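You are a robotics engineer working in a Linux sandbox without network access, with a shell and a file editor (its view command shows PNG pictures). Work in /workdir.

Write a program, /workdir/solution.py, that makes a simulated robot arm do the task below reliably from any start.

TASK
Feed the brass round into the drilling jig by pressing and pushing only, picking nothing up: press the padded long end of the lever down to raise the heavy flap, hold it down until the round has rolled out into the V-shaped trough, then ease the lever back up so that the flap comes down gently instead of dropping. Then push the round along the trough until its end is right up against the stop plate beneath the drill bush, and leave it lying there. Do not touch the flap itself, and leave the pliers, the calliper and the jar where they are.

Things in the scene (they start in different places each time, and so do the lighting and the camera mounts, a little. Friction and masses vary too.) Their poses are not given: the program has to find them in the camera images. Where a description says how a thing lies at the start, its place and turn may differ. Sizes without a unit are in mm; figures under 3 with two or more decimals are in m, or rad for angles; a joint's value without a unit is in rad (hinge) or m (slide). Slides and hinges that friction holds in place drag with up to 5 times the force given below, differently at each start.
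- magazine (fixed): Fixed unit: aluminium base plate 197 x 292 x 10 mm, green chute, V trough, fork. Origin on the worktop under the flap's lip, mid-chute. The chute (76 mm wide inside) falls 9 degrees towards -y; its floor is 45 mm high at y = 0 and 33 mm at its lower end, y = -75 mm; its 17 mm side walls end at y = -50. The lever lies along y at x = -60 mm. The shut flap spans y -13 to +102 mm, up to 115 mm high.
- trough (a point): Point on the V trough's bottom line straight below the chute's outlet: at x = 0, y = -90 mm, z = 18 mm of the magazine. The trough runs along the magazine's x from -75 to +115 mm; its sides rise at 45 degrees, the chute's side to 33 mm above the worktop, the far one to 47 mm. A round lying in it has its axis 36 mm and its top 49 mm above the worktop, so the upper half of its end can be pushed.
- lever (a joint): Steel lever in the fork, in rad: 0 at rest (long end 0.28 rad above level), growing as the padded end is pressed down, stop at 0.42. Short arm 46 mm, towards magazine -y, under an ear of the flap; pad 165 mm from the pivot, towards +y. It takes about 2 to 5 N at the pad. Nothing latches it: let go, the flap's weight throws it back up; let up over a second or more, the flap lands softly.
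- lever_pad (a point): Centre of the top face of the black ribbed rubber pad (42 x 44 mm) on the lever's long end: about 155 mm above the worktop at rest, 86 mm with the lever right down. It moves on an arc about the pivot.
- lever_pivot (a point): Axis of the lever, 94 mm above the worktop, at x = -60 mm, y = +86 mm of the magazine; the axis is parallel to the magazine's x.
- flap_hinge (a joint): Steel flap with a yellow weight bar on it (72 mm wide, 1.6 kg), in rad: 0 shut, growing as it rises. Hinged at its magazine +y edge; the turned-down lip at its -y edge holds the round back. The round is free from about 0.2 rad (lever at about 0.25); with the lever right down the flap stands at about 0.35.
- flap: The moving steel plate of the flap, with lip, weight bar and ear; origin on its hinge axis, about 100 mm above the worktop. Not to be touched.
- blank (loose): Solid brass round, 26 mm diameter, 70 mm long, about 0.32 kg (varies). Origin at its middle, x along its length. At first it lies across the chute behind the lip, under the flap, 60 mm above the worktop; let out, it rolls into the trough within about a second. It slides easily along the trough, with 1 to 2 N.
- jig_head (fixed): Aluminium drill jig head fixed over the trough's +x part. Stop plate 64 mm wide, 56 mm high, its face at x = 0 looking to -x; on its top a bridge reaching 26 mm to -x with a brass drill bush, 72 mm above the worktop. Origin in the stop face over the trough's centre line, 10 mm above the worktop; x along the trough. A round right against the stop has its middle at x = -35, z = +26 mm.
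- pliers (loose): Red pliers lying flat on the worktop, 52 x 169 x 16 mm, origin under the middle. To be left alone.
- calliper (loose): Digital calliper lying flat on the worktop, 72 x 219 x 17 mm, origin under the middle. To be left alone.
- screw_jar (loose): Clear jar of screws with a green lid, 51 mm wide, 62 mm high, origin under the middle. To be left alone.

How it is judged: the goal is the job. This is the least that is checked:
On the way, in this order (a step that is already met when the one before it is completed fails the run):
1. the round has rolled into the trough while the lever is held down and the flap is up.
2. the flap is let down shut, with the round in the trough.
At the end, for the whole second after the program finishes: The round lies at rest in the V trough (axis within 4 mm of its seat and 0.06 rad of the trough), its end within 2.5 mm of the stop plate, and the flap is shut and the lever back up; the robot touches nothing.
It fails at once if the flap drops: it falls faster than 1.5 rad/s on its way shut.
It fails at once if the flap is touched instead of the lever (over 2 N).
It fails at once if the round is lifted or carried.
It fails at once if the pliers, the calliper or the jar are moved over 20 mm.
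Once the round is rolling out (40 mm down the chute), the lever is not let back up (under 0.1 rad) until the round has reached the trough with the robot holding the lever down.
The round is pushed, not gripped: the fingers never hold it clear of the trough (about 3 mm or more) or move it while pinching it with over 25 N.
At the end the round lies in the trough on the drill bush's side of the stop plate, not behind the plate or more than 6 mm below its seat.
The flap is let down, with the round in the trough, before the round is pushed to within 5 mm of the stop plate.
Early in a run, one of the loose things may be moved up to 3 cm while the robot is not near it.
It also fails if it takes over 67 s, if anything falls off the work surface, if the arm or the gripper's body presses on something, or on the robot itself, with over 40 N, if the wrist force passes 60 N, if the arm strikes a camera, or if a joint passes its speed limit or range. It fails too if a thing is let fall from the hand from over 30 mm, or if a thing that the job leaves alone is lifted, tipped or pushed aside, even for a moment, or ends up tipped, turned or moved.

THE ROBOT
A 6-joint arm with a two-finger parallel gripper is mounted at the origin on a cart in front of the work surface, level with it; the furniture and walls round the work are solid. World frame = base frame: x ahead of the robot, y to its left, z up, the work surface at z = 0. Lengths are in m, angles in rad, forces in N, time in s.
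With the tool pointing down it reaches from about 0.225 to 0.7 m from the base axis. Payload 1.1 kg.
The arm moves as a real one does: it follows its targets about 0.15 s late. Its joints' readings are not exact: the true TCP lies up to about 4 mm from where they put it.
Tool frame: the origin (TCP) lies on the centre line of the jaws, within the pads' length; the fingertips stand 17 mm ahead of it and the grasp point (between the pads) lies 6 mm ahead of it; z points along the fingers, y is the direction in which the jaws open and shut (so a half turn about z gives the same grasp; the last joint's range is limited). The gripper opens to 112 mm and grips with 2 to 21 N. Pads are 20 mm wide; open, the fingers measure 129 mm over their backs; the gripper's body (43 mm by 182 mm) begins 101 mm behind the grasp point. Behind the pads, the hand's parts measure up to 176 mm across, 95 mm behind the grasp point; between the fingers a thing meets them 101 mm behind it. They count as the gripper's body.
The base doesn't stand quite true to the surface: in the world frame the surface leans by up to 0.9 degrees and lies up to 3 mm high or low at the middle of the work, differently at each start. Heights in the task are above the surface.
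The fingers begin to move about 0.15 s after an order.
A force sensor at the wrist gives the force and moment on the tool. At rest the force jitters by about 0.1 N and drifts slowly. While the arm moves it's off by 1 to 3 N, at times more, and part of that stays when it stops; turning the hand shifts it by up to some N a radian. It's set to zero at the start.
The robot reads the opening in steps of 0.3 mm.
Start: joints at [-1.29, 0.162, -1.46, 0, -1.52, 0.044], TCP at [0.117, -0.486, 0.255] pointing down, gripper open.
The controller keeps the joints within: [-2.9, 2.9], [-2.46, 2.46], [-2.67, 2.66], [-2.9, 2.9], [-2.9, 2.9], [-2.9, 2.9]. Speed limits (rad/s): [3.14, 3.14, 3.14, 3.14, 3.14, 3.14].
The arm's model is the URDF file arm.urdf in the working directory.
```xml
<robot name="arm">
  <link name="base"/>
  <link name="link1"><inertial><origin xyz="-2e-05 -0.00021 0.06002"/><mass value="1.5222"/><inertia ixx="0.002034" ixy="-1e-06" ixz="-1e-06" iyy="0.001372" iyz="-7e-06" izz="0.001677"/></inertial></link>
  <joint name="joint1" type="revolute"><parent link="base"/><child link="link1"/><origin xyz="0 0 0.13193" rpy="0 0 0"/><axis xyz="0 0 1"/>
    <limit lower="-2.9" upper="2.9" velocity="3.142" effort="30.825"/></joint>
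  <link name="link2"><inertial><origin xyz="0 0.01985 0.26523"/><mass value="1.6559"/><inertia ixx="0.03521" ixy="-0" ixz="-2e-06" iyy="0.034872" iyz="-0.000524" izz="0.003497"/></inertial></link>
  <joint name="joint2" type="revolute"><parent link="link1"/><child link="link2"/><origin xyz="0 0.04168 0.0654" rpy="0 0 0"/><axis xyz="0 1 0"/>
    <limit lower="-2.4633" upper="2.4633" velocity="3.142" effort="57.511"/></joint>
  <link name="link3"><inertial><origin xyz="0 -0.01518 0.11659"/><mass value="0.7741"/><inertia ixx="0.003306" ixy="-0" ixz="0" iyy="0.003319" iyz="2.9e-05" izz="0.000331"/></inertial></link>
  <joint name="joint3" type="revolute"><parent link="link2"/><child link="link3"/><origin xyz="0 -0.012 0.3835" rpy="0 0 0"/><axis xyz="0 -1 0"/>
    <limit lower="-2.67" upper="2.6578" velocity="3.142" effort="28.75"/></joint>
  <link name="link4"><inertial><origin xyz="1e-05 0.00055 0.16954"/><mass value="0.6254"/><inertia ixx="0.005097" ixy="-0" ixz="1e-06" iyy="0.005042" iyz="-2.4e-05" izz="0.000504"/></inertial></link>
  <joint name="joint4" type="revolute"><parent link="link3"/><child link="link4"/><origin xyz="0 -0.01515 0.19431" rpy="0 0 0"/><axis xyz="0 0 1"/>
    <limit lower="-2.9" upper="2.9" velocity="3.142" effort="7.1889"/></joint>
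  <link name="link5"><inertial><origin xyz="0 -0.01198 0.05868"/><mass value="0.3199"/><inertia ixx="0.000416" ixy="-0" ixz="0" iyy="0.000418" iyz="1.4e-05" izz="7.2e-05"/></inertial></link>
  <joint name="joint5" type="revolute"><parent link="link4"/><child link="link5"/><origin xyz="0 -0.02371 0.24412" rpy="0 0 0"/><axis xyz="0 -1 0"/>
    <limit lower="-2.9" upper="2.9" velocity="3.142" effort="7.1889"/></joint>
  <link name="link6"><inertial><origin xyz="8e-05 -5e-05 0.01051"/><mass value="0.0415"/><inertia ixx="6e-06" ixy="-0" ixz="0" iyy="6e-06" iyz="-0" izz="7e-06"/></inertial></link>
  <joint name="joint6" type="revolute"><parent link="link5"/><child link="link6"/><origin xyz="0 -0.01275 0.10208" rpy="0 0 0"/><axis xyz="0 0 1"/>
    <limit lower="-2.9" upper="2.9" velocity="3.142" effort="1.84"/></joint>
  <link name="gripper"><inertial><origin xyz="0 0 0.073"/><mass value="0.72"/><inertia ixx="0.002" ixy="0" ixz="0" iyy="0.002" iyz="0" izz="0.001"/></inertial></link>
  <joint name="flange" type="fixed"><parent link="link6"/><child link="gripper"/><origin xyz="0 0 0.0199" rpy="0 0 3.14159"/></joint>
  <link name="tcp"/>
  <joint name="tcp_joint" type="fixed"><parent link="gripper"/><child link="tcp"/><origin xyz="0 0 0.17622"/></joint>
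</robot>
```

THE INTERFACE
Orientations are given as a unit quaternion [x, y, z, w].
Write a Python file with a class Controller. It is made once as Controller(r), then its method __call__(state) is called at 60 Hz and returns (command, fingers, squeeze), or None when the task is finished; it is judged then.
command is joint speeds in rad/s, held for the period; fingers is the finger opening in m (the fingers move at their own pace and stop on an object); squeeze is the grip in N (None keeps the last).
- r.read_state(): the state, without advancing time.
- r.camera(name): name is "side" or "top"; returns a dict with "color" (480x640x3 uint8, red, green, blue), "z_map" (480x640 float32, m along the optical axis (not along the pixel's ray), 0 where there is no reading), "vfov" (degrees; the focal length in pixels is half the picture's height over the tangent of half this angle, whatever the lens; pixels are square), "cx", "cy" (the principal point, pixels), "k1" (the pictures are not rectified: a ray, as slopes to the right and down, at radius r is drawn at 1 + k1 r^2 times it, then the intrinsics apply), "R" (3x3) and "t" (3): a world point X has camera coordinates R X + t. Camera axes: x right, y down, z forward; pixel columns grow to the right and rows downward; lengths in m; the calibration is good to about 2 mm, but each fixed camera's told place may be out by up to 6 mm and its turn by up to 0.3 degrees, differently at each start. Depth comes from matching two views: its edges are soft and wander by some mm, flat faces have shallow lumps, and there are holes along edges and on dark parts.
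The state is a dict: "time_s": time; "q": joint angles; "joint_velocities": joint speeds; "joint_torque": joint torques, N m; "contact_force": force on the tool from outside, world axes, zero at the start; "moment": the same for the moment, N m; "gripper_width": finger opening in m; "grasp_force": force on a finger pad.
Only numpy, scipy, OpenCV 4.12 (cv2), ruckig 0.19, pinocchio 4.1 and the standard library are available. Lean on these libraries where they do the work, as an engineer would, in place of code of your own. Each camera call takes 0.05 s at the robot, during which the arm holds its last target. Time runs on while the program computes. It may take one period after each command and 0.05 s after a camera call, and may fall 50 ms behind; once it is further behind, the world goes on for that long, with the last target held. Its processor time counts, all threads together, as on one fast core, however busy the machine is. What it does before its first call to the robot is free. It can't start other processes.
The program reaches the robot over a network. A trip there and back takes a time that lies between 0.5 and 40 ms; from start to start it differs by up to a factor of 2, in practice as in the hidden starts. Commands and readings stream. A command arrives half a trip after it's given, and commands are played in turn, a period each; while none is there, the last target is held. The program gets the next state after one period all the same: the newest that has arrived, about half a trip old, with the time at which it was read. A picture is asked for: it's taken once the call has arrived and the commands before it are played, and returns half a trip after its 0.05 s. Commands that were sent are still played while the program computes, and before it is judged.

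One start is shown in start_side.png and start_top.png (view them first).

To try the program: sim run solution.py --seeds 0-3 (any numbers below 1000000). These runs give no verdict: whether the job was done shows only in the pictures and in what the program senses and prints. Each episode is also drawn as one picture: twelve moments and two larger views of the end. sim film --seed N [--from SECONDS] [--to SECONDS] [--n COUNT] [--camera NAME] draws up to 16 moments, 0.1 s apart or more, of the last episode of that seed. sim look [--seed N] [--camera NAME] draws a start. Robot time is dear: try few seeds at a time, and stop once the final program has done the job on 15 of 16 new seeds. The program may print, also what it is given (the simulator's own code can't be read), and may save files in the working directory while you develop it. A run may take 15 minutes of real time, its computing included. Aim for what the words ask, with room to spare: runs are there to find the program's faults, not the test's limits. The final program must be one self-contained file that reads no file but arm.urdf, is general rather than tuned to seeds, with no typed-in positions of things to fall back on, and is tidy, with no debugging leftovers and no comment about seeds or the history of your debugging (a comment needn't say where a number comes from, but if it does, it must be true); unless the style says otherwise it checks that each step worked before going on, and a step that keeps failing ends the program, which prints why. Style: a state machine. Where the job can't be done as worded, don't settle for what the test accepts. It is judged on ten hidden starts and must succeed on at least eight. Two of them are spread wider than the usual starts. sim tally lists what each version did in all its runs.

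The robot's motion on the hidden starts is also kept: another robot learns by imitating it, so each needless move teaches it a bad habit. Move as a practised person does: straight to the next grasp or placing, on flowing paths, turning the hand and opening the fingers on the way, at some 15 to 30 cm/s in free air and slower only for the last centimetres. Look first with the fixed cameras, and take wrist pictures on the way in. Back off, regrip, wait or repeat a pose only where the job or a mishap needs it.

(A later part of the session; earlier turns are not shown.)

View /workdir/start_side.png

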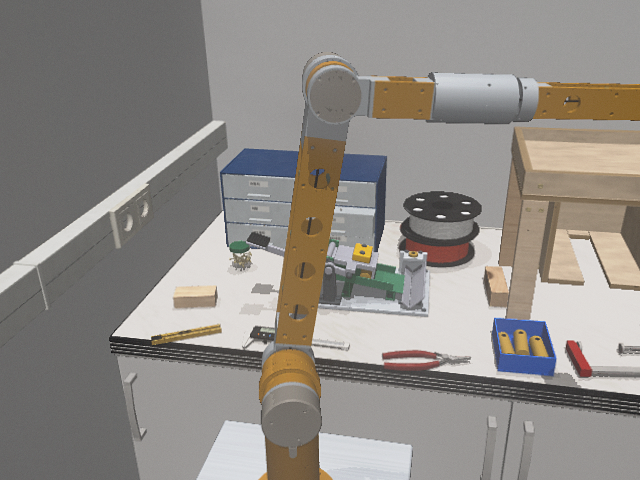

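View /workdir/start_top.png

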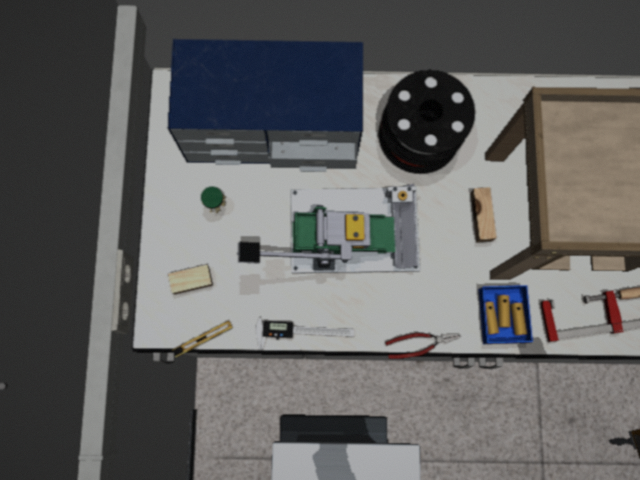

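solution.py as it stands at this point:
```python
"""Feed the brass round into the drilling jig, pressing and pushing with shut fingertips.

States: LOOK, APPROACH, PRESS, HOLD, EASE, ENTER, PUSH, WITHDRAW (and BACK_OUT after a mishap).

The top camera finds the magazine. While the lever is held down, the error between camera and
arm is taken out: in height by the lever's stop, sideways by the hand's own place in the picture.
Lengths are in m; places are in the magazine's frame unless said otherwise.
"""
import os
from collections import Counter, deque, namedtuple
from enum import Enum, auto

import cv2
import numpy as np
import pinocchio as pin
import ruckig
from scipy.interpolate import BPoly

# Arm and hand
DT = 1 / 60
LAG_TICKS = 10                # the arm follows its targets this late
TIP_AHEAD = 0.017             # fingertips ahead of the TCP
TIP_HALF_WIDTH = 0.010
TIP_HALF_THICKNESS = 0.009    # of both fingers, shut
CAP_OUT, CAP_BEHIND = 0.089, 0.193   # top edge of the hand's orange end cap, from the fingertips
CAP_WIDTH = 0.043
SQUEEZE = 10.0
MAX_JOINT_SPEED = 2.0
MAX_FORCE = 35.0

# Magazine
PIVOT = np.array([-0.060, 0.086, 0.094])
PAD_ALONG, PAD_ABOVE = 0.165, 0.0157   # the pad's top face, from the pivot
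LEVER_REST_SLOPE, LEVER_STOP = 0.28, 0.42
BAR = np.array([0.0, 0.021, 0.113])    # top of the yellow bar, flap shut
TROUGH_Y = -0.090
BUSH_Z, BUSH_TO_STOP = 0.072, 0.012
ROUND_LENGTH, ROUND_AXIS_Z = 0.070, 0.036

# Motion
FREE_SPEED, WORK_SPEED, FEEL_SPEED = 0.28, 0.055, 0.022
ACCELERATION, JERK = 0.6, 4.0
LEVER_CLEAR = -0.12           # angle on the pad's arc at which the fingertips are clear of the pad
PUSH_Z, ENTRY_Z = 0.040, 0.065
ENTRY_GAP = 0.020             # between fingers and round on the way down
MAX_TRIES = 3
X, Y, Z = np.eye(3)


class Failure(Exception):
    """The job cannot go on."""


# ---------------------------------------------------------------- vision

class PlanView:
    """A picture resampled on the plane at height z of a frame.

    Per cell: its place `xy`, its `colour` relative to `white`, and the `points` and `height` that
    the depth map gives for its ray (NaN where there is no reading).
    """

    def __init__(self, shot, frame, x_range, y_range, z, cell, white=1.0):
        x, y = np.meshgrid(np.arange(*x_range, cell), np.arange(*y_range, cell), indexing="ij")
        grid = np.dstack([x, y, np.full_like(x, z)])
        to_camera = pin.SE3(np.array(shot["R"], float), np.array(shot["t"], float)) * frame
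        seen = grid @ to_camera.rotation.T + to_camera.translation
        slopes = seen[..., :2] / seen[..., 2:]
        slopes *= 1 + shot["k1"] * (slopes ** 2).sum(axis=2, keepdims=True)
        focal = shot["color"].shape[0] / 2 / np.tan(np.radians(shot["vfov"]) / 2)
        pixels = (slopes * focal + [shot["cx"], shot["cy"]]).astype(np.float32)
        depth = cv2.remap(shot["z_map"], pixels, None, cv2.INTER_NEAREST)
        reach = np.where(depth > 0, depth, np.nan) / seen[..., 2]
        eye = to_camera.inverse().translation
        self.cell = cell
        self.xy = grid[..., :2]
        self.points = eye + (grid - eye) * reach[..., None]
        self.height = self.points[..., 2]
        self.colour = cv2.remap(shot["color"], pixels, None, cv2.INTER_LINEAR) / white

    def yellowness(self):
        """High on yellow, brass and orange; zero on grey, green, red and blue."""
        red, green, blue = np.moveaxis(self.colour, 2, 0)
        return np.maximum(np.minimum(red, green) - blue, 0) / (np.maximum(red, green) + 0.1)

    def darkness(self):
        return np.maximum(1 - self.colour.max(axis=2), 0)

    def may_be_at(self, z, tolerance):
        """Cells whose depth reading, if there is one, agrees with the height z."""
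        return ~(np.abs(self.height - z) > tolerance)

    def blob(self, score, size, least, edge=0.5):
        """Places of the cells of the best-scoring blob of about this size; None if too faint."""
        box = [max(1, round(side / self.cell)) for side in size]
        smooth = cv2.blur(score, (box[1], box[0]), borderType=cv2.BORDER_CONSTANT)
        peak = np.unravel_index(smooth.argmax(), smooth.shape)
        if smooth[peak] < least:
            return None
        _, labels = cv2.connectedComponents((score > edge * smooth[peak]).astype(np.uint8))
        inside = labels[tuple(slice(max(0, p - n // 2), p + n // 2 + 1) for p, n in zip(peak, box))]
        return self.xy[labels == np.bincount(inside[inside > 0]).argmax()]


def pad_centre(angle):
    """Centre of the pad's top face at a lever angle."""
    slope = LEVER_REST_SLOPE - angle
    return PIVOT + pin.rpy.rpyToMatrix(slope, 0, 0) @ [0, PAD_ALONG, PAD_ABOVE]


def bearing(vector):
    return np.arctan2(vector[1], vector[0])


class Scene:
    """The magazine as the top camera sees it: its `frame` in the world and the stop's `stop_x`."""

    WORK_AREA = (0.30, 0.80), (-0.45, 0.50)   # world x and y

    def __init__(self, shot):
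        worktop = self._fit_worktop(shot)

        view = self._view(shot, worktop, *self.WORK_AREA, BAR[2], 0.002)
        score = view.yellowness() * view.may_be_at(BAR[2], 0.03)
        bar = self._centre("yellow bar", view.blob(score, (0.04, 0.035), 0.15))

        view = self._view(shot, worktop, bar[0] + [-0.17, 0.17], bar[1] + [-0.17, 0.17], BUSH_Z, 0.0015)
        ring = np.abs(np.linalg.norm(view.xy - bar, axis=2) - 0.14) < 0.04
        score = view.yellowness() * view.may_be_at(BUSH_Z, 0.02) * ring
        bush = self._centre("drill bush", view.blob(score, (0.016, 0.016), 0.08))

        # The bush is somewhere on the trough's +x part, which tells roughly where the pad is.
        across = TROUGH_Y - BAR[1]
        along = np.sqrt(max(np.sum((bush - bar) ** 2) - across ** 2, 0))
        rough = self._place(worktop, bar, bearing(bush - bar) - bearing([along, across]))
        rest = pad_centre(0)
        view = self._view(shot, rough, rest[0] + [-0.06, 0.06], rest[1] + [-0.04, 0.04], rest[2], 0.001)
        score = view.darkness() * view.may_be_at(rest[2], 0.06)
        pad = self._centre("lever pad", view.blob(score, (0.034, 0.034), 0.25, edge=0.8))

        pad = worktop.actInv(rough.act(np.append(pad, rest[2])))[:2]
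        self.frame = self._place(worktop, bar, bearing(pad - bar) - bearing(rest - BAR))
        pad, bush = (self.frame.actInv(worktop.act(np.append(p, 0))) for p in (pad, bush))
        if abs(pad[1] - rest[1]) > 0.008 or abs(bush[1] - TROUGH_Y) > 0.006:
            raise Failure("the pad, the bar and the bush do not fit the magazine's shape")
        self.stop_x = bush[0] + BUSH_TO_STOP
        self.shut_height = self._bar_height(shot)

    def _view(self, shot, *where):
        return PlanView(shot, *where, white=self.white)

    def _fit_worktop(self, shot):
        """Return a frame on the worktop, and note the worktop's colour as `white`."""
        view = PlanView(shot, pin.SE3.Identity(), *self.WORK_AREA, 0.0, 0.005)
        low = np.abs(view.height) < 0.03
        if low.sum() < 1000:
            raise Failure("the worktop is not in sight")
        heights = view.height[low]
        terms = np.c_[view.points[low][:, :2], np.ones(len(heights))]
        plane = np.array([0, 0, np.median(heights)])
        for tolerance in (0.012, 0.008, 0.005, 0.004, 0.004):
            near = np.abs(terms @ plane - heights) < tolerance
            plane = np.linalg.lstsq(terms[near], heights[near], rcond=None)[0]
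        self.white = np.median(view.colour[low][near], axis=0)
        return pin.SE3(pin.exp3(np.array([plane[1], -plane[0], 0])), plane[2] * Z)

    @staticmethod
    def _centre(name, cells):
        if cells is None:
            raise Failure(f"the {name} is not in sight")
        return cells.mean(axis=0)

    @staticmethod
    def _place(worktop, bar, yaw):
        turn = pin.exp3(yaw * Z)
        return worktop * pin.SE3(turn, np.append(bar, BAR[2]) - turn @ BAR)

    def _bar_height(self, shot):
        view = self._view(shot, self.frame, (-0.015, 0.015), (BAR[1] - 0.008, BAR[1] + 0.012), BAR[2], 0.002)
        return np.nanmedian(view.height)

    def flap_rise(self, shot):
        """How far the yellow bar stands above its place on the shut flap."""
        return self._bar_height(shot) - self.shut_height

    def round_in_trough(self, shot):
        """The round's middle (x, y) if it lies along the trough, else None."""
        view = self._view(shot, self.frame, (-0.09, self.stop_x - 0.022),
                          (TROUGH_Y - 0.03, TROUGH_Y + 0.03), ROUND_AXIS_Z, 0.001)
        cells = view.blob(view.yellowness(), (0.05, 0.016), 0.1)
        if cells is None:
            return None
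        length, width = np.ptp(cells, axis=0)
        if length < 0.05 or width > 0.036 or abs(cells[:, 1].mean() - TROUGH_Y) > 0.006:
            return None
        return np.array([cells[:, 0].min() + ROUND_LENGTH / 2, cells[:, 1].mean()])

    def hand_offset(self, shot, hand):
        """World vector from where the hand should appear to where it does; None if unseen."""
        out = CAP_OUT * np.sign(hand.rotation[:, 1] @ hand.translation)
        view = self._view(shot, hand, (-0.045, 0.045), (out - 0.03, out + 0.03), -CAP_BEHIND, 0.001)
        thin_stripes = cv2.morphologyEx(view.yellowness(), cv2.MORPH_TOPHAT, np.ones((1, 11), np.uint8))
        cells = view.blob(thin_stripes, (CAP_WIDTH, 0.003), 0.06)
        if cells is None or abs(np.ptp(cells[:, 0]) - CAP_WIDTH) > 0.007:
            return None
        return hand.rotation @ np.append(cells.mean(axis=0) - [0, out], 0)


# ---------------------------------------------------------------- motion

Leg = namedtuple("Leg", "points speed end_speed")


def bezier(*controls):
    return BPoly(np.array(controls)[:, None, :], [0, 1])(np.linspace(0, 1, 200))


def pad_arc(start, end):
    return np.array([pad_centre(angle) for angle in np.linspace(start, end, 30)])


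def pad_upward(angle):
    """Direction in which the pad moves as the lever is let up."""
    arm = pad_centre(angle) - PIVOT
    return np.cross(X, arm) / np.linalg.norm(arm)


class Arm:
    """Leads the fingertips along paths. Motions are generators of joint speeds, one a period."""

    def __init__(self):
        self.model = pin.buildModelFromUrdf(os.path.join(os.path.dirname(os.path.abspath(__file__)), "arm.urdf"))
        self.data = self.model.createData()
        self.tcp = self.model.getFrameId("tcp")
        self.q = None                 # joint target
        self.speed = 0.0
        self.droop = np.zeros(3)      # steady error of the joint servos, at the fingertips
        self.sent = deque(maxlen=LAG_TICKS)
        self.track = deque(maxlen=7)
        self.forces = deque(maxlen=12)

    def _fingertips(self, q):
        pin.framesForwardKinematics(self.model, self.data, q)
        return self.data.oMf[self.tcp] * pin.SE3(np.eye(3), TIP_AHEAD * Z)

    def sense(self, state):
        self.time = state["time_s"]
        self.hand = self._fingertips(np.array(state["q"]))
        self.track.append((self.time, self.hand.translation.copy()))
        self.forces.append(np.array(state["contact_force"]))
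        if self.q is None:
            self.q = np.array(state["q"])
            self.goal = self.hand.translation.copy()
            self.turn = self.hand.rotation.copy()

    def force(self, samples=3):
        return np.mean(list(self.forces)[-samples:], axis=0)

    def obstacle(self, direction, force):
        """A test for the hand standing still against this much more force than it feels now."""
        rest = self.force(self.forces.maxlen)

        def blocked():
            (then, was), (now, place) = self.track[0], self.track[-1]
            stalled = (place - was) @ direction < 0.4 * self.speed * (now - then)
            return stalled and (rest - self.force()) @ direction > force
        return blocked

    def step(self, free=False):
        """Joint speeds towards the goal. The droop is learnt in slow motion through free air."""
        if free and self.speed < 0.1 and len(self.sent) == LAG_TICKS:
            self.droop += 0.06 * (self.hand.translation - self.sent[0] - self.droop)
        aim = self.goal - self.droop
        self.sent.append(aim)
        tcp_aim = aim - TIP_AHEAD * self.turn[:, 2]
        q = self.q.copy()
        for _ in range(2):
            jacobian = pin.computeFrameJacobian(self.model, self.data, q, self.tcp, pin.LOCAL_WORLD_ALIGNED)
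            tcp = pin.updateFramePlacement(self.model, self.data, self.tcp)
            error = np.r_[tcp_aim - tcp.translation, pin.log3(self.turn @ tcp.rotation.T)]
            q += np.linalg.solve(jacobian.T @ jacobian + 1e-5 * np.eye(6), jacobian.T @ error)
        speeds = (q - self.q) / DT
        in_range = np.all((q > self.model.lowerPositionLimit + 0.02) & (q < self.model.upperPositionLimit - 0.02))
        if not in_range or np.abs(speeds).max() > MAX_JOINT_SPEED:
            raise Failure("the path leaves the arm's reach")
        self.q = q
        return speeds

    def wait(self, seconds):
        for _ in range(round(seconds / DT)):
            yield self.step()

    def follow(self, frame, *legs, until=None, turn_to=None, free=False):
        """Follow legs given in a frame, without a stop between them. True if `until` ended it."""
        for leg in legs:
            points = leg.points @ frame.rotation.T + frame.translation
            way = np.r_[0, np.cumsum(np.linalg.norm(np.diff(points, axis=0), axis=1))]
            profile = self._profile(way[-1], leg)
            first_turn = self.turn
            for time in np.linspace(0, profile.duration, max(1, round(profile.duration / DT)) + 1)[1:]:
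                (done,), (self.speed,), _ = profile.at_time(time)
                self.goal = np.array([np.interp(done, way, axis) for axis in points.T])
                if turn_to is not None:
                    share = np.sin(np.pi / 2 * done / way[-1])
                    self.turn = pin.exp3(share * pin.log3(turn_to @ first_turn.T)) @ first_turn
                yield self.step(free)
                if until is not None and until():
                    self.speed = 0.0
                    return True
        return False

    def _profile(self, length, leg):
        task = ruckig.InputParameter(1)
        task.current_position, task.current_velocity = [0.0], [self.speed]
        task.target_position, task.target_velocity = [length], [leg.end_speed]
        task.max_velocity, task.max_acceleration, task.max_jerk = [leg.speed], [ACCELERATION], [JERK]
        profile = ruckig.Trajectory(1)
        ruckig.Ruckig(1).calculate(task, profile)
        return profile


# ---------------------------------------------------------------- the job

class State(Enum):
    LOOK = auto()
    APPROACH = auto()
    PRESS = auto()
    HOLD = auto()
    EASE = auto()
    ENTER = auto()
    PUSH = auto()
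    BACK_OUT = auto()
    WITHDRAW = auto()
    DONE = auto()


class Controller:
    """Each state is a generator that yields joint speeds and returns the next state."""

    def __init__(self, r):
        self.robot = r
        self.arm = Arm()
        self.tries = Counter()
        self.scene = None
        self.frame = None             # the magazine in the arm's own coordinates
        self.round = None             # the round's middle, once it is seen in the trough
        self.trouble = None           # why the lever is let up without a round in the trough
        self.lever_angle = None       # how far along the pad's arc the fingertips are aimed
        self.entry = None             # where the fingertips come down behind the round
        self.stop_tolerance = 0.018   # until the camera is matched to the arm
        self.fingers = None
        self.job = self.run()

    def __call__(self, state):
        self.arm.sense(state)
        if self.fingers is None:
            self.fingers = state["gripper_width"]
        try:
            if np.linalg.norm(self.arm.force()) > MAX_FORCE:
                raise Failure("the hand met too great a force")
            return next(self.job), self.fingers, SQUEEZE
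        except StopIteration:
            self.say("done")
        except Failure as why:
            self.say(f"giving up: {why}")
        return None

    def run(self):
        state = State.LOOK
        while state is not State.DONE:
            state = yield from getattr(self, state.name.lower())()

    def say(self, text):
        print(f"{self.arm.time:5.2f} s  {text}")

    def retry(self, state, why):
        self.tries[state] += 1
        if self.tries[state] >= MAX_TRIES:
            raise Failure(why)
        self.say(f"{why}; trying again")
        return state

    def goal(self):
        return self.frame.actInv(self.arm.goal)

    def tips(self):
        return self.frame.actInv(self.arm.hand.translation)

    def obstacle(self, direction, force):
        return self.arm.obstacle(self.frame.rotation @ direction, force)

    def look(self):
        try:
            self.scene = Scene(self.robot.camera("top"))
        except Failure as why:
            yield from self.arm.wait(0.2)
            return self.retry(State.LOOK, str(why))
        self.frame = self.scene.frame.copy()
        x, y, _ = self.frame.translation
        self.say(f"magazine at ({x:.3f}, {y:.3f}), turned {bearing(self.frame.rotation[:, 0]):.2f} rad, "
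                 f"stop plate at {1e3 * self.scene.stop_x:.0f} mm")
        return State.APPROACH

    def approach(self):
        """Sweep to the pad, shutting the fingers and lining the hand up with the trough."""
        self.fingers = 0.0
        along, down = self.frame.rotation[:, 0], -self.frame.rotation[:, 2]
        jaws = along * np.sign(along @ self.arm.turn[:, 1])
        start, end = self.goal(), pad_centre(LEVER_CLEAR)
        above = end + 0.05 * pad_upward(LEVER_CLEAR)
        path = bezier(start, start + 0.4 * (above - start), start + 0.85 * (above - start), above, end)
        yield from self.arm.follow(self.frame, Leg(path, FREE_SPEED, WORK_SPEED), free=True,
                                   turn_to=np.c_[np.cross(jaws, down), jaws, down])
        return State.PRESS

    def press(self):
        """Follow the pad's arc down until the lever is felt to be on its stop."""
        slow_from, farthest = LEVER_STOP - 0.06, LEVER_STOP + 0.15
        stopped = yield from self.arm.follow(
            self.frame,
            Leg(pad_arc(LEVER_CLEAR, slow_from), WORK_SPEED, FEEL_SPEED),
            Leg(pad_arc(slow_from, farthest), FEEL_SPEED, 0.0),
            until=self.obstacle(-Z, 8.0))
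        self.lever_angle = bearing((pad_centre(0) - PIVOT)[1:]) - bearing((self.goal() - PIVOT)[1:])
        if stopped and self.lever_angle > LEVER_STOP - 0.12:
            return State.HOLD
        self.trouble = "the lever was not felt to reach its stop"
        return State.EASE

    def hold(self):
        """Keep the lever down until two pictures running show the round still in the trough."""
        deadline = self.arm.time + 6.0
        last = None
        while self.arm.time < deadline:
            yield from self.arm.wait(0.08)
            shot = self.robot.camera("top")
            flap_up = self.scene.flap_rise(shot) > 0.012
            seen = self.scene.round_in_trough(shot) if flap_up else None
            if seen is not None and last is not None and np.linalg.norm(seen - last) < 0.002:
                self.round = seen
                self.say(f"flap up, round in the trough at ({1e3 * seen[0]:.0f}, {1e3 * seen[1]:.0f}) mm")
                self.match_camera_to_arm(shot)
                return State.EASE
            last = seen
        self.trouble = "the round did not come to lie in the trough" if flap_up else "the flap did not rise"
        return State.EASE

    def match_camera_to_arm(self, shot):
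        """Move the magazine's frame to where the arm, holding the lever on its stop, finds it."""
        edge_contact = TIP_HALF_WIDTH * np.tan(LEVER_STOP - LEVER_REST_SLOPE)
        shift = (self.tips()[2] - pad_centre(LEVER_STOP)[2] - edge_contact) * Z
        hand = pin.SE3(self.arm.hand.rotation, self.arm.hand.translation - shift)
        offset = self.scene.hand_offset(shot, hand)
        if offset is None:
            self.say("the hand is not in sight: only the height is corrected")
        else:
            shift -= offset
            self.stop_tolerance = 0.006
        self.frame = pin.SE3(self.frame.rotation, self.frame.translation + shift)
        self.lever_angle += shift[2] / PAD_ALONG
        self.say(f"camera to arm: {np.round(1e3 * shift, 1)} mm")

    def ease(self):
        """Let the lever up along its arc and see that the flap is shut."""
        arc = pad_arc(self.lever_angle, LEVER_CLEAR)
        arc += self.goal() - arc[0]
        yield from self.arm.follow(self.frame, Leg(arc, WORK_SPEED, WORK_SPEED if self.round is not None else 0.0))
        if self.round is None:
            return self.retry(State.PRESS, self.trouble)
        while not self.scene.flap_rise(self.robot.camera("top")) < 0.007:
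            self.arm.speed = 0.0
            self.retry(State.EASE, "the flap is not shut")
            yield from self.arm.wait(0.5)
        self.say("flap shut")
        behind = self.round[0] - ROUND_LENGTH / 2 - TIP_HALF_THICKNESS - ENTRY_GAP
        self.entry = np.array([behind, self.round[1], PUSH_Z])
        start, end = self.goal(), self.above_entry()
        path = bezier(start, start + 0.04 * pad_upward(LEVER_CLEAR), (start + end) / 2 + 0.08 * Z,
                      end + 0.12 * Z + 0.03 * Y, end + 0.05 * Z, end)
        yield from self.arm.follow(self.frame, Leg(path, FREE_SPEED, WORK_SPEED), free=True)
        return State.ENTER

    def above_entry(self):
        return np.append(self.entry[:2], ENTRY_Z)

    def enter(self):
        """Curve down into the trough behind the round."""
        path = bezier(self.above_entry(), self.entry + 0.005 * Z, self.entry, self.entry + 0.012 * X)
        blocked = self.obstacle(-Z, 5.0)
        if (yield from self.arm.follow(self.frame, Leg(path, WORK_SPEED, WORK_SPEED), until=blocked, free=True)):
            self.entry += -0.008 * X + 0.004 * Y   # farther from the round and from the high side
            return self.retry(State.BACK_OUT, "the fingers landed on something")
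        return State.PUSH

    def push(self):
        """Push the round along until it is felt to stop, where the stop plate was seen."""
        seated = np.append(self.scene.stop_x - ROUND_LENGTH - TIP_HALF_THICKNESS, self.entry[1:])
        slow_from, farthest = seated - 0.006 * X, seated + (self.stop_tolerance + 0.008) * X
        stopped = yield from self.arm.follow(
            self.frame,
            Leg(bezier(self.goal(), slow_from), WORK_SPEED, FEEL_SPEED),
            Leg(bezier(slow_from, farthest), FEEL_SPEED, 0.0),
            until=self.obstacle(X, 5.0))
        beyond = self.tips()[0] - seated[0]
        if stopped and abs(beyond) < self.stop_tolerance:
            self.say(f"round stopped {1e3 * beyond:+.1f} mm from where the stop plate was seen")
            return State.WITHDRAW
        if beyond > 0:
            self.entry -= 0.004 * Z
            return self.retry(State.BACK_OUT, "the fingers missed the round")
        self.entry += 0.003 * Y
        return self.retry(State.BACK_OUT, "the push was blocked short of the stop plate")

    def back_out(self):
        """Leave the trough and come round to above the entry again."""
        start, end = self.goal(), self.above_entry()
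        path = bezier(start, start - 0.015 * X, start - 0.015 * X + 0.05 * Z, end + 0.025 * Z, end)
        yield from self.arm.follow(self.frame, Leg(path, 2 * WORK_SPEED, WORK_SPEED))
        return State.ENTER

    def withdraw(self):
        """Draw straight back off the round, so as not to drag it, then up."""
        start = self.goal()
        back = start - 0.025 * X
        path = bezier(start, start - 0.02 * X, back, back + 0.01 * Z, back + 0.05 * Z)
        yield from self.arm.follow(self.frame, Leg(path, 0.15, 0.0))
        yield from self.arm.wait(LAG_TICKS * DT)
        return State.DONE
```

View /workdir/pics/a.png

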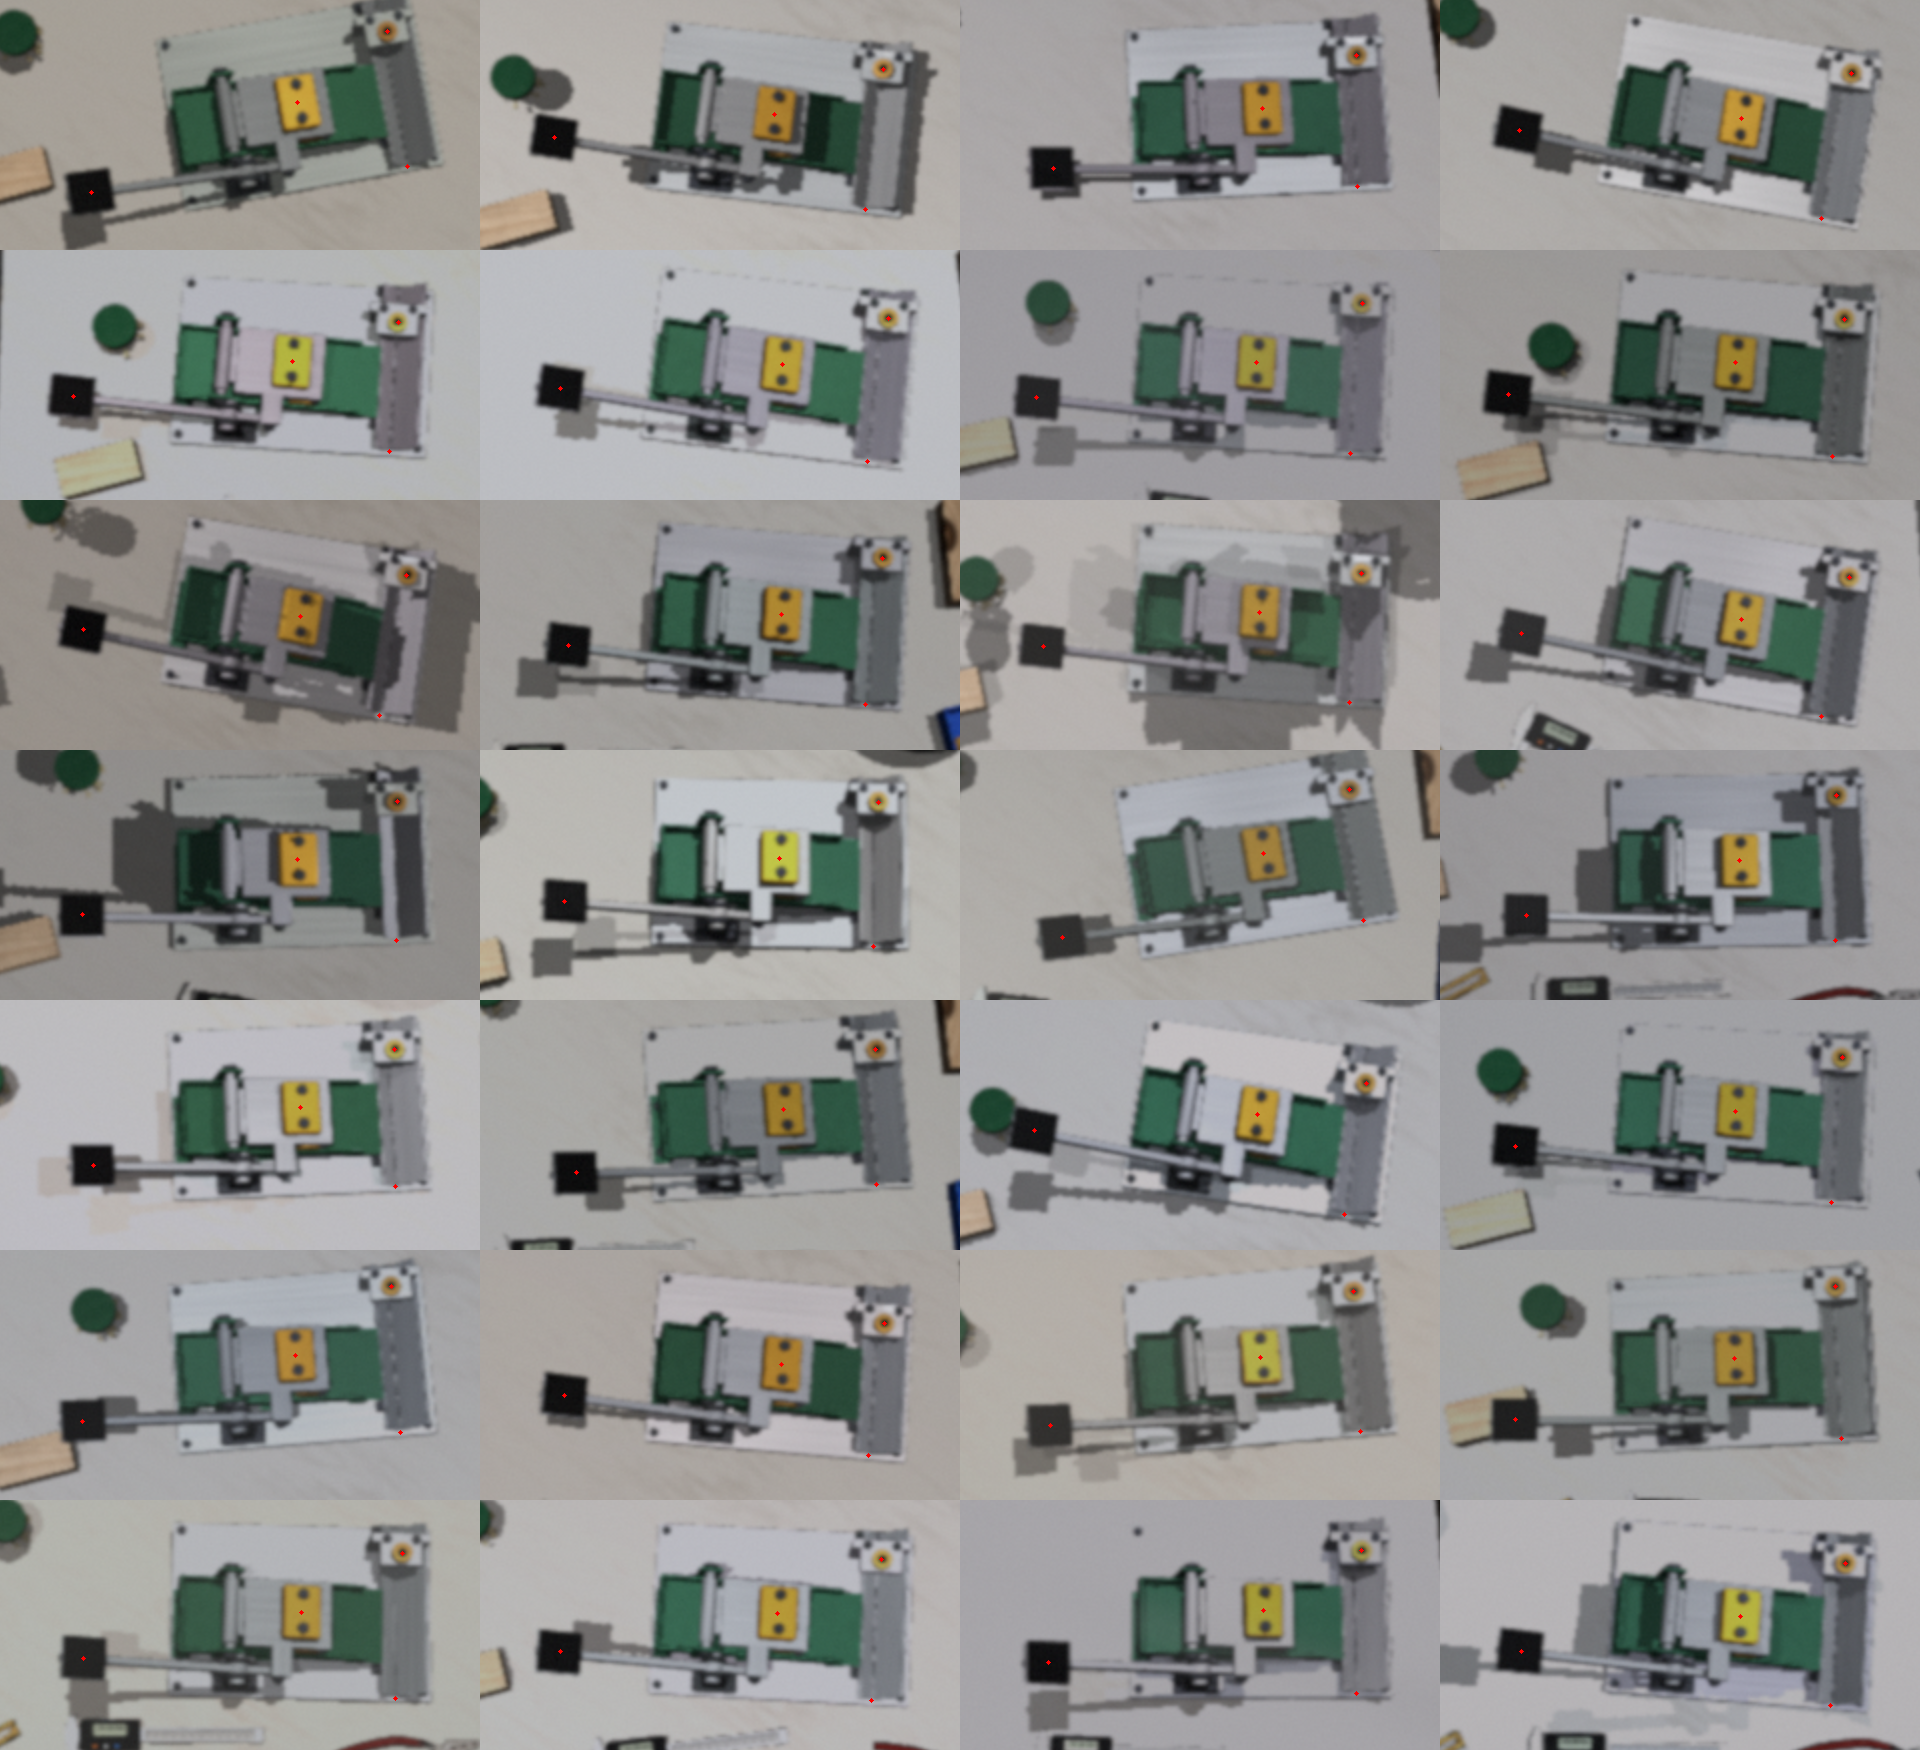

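```bash
cd /workdir; python3 - <<'E'
s=open('solution.py').read()
s=s.replace('import os\n','').replace('os.path.join(os.path.dirname(os.path.abspath(__file__)), "arm.urdf")','"arm.urdf"')
s=s.replace("        self.shut_height = self._bar_height(shot)\n","")
a=s.index("    def _bar_height");b=s.index("    def round_in_trough")
s=s[:a]+'''    def flap_rise(self, shot):
        """How far the yellow bar stands above its place on the shut flap."""
        view = self._view(shot, self.frame, (-0.015, 0.015), BAR[1] + np.array([-0.008, 0.012]), BAR[2], 0.002)
        return np.nanmedian(view.height) - BAR[2]

'''+s[b:]
s=s.replace("LEVER_STOP + 0.15","LEVER_STOP + 0.2").replace("flap_rise(shot) > 0.012","flap_rise(shot) > 0.014")
open('solution.py','w').write(s)
E
cat > dbg.py <<'E'
import sys; sys.path.insert(0,'/workdir')
import solution as S, numpy as np, pickle
class R:
    def __init__(s,r): s.r=r; s.pics=[]
    def camera(s,n):
        c=s.r.camera(n); s.pics.append(c); return c
class Controller(S.Controller):
    def __init__(s,r):
        super().__init__(R(r)); s.log=[]; s.tag=''
    def run(s):
        st=S.State.LOOK
        while st is not S.State.DONE:
            s.tag=st.name; st=yield from getattr(s,st.name.lower())()
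        s.say('finished'); s.tag='after'
        s.robot.camera('side')
        g=s.goal()
        yield from s.arm.follow(s.frame,S.Leg(S.bezier(g,g+[0,0,.13],g+[-.1,0,.13],g+[-.2,0.05,.13]),.3,0))
        yield from s.arm.wait(.2)
        s.robot.camera('top'); s.robot.camera('side')
    def __call__(s,st):
        o=super().__call__(st)
        s.log.append((s.tag,st['time_s'],s.arm.goal.copy(),s.arm.hand.translation.copy(),st['contact_force'],s.arm.droop.copy(),st['q']))
        if o is None:
            k=int(abs(s.robot.pics[0]['t'][0])*1e6);print(k)
            pickle.dump(dict(log=s.log,pics=s.robot.pics,frame=s.frame.homogeneous),open('data/d%d.pkl'%k,'wb'))
        return o
E
sim run dbg.py --seeds 21,23,25,35
```

```text
seed 21: ran (16.68 s)
  peaks (forces smoothed over 0.04 s; joint_speed as a share of its limit): {'wrist_N': 15.98, 'joint_speed': 0.3}
  printed:
     0.00 s  magazine at (0.545, -0.077), turned -0.15 rad, stop plate at 86 mm
     6.48 s  flap up, round in the trough at (3, -91) mm
     6.48 s  camera to arm: [ -0.9  -5.9 -15.4] mm
     8.39 s  flap shut
    12.36 s  round stopped -1.2 mm from where the stop plate was seen
    13.39 s  finished
    15.26 s  done
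    43391
seed 23: ran (16.25 s)
  peaks (forces smoothed over 0.04 s; joint_speed as a share of its limit): {'wrist_N': 16.63, 'joint_speed': 0.3}
  printed:
     0.00 s  magazine at (0.565, -0.077), turned -0.15 rad, stop plate at 87 mm
     5.88 s  flap up, round in the trough at (2, -91) mm
     5.88 s  camera to arm: [-1.4 -0.7  2.3] mm
     7.87 s  flap shut
    11.93 s  round stopped +1.0 mm from where the stop plate was seen
    12.97 s  finished
    14.83 s  done
    27599
seed 25: ran (15.96 s)
  peaks (forces smoothed over 0.04 s; joint_speed as a share of its limit): {'wrist_N': 15.42, 'joint_speed': 0.29}
  printed:
     0.00 s  magazine at (0.578, -0.017), turned -0.05 rad, stop plate at 73 mm
     5.97 s  flap up, round in the trough at (0, -90) mm
     5.97 s  camera to arm: [ 6.2 -0.6  5.3] mm
     7.96 s  flap shut
    11.65 s  round stopped -2.0 mm from where the stop plate was seen
    12.68 s  finished
    14.54 s  done
    36696
seed 35: ran (16.03 s)
  peaks (forces smoothed over 0.04 s; joint_speed as a share of its limit): {'wrist_N': 18.8, 'joint_speed': 0.26}
  printed:
     0.00 s  magazine at (0.561, -0.119), turned 0.16 rad, stop plate at 74 mm
     5.94 s  flap up, round in the trough at (3, -91) mm
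     5.94 s  camera to arm: [ 2.9 -1.8 -7.5] mm
     7.91 s  flap shut
    11.71 s  round stopped -1.0 mm from where the stop plate was seen
    12.74 s  finished
    14.61 s  done
    56639
seed 21 drawn, picture: /workdir/pics/film_37_21.png
seed 23 drawn, picture: /workdir/pics/film_37_23.png
seed 25 drawn, picture: /workdir/pics/film_37_25.png
seed 35 drawn, picture: /workdir/pics/film_37_35.png
4 run
```

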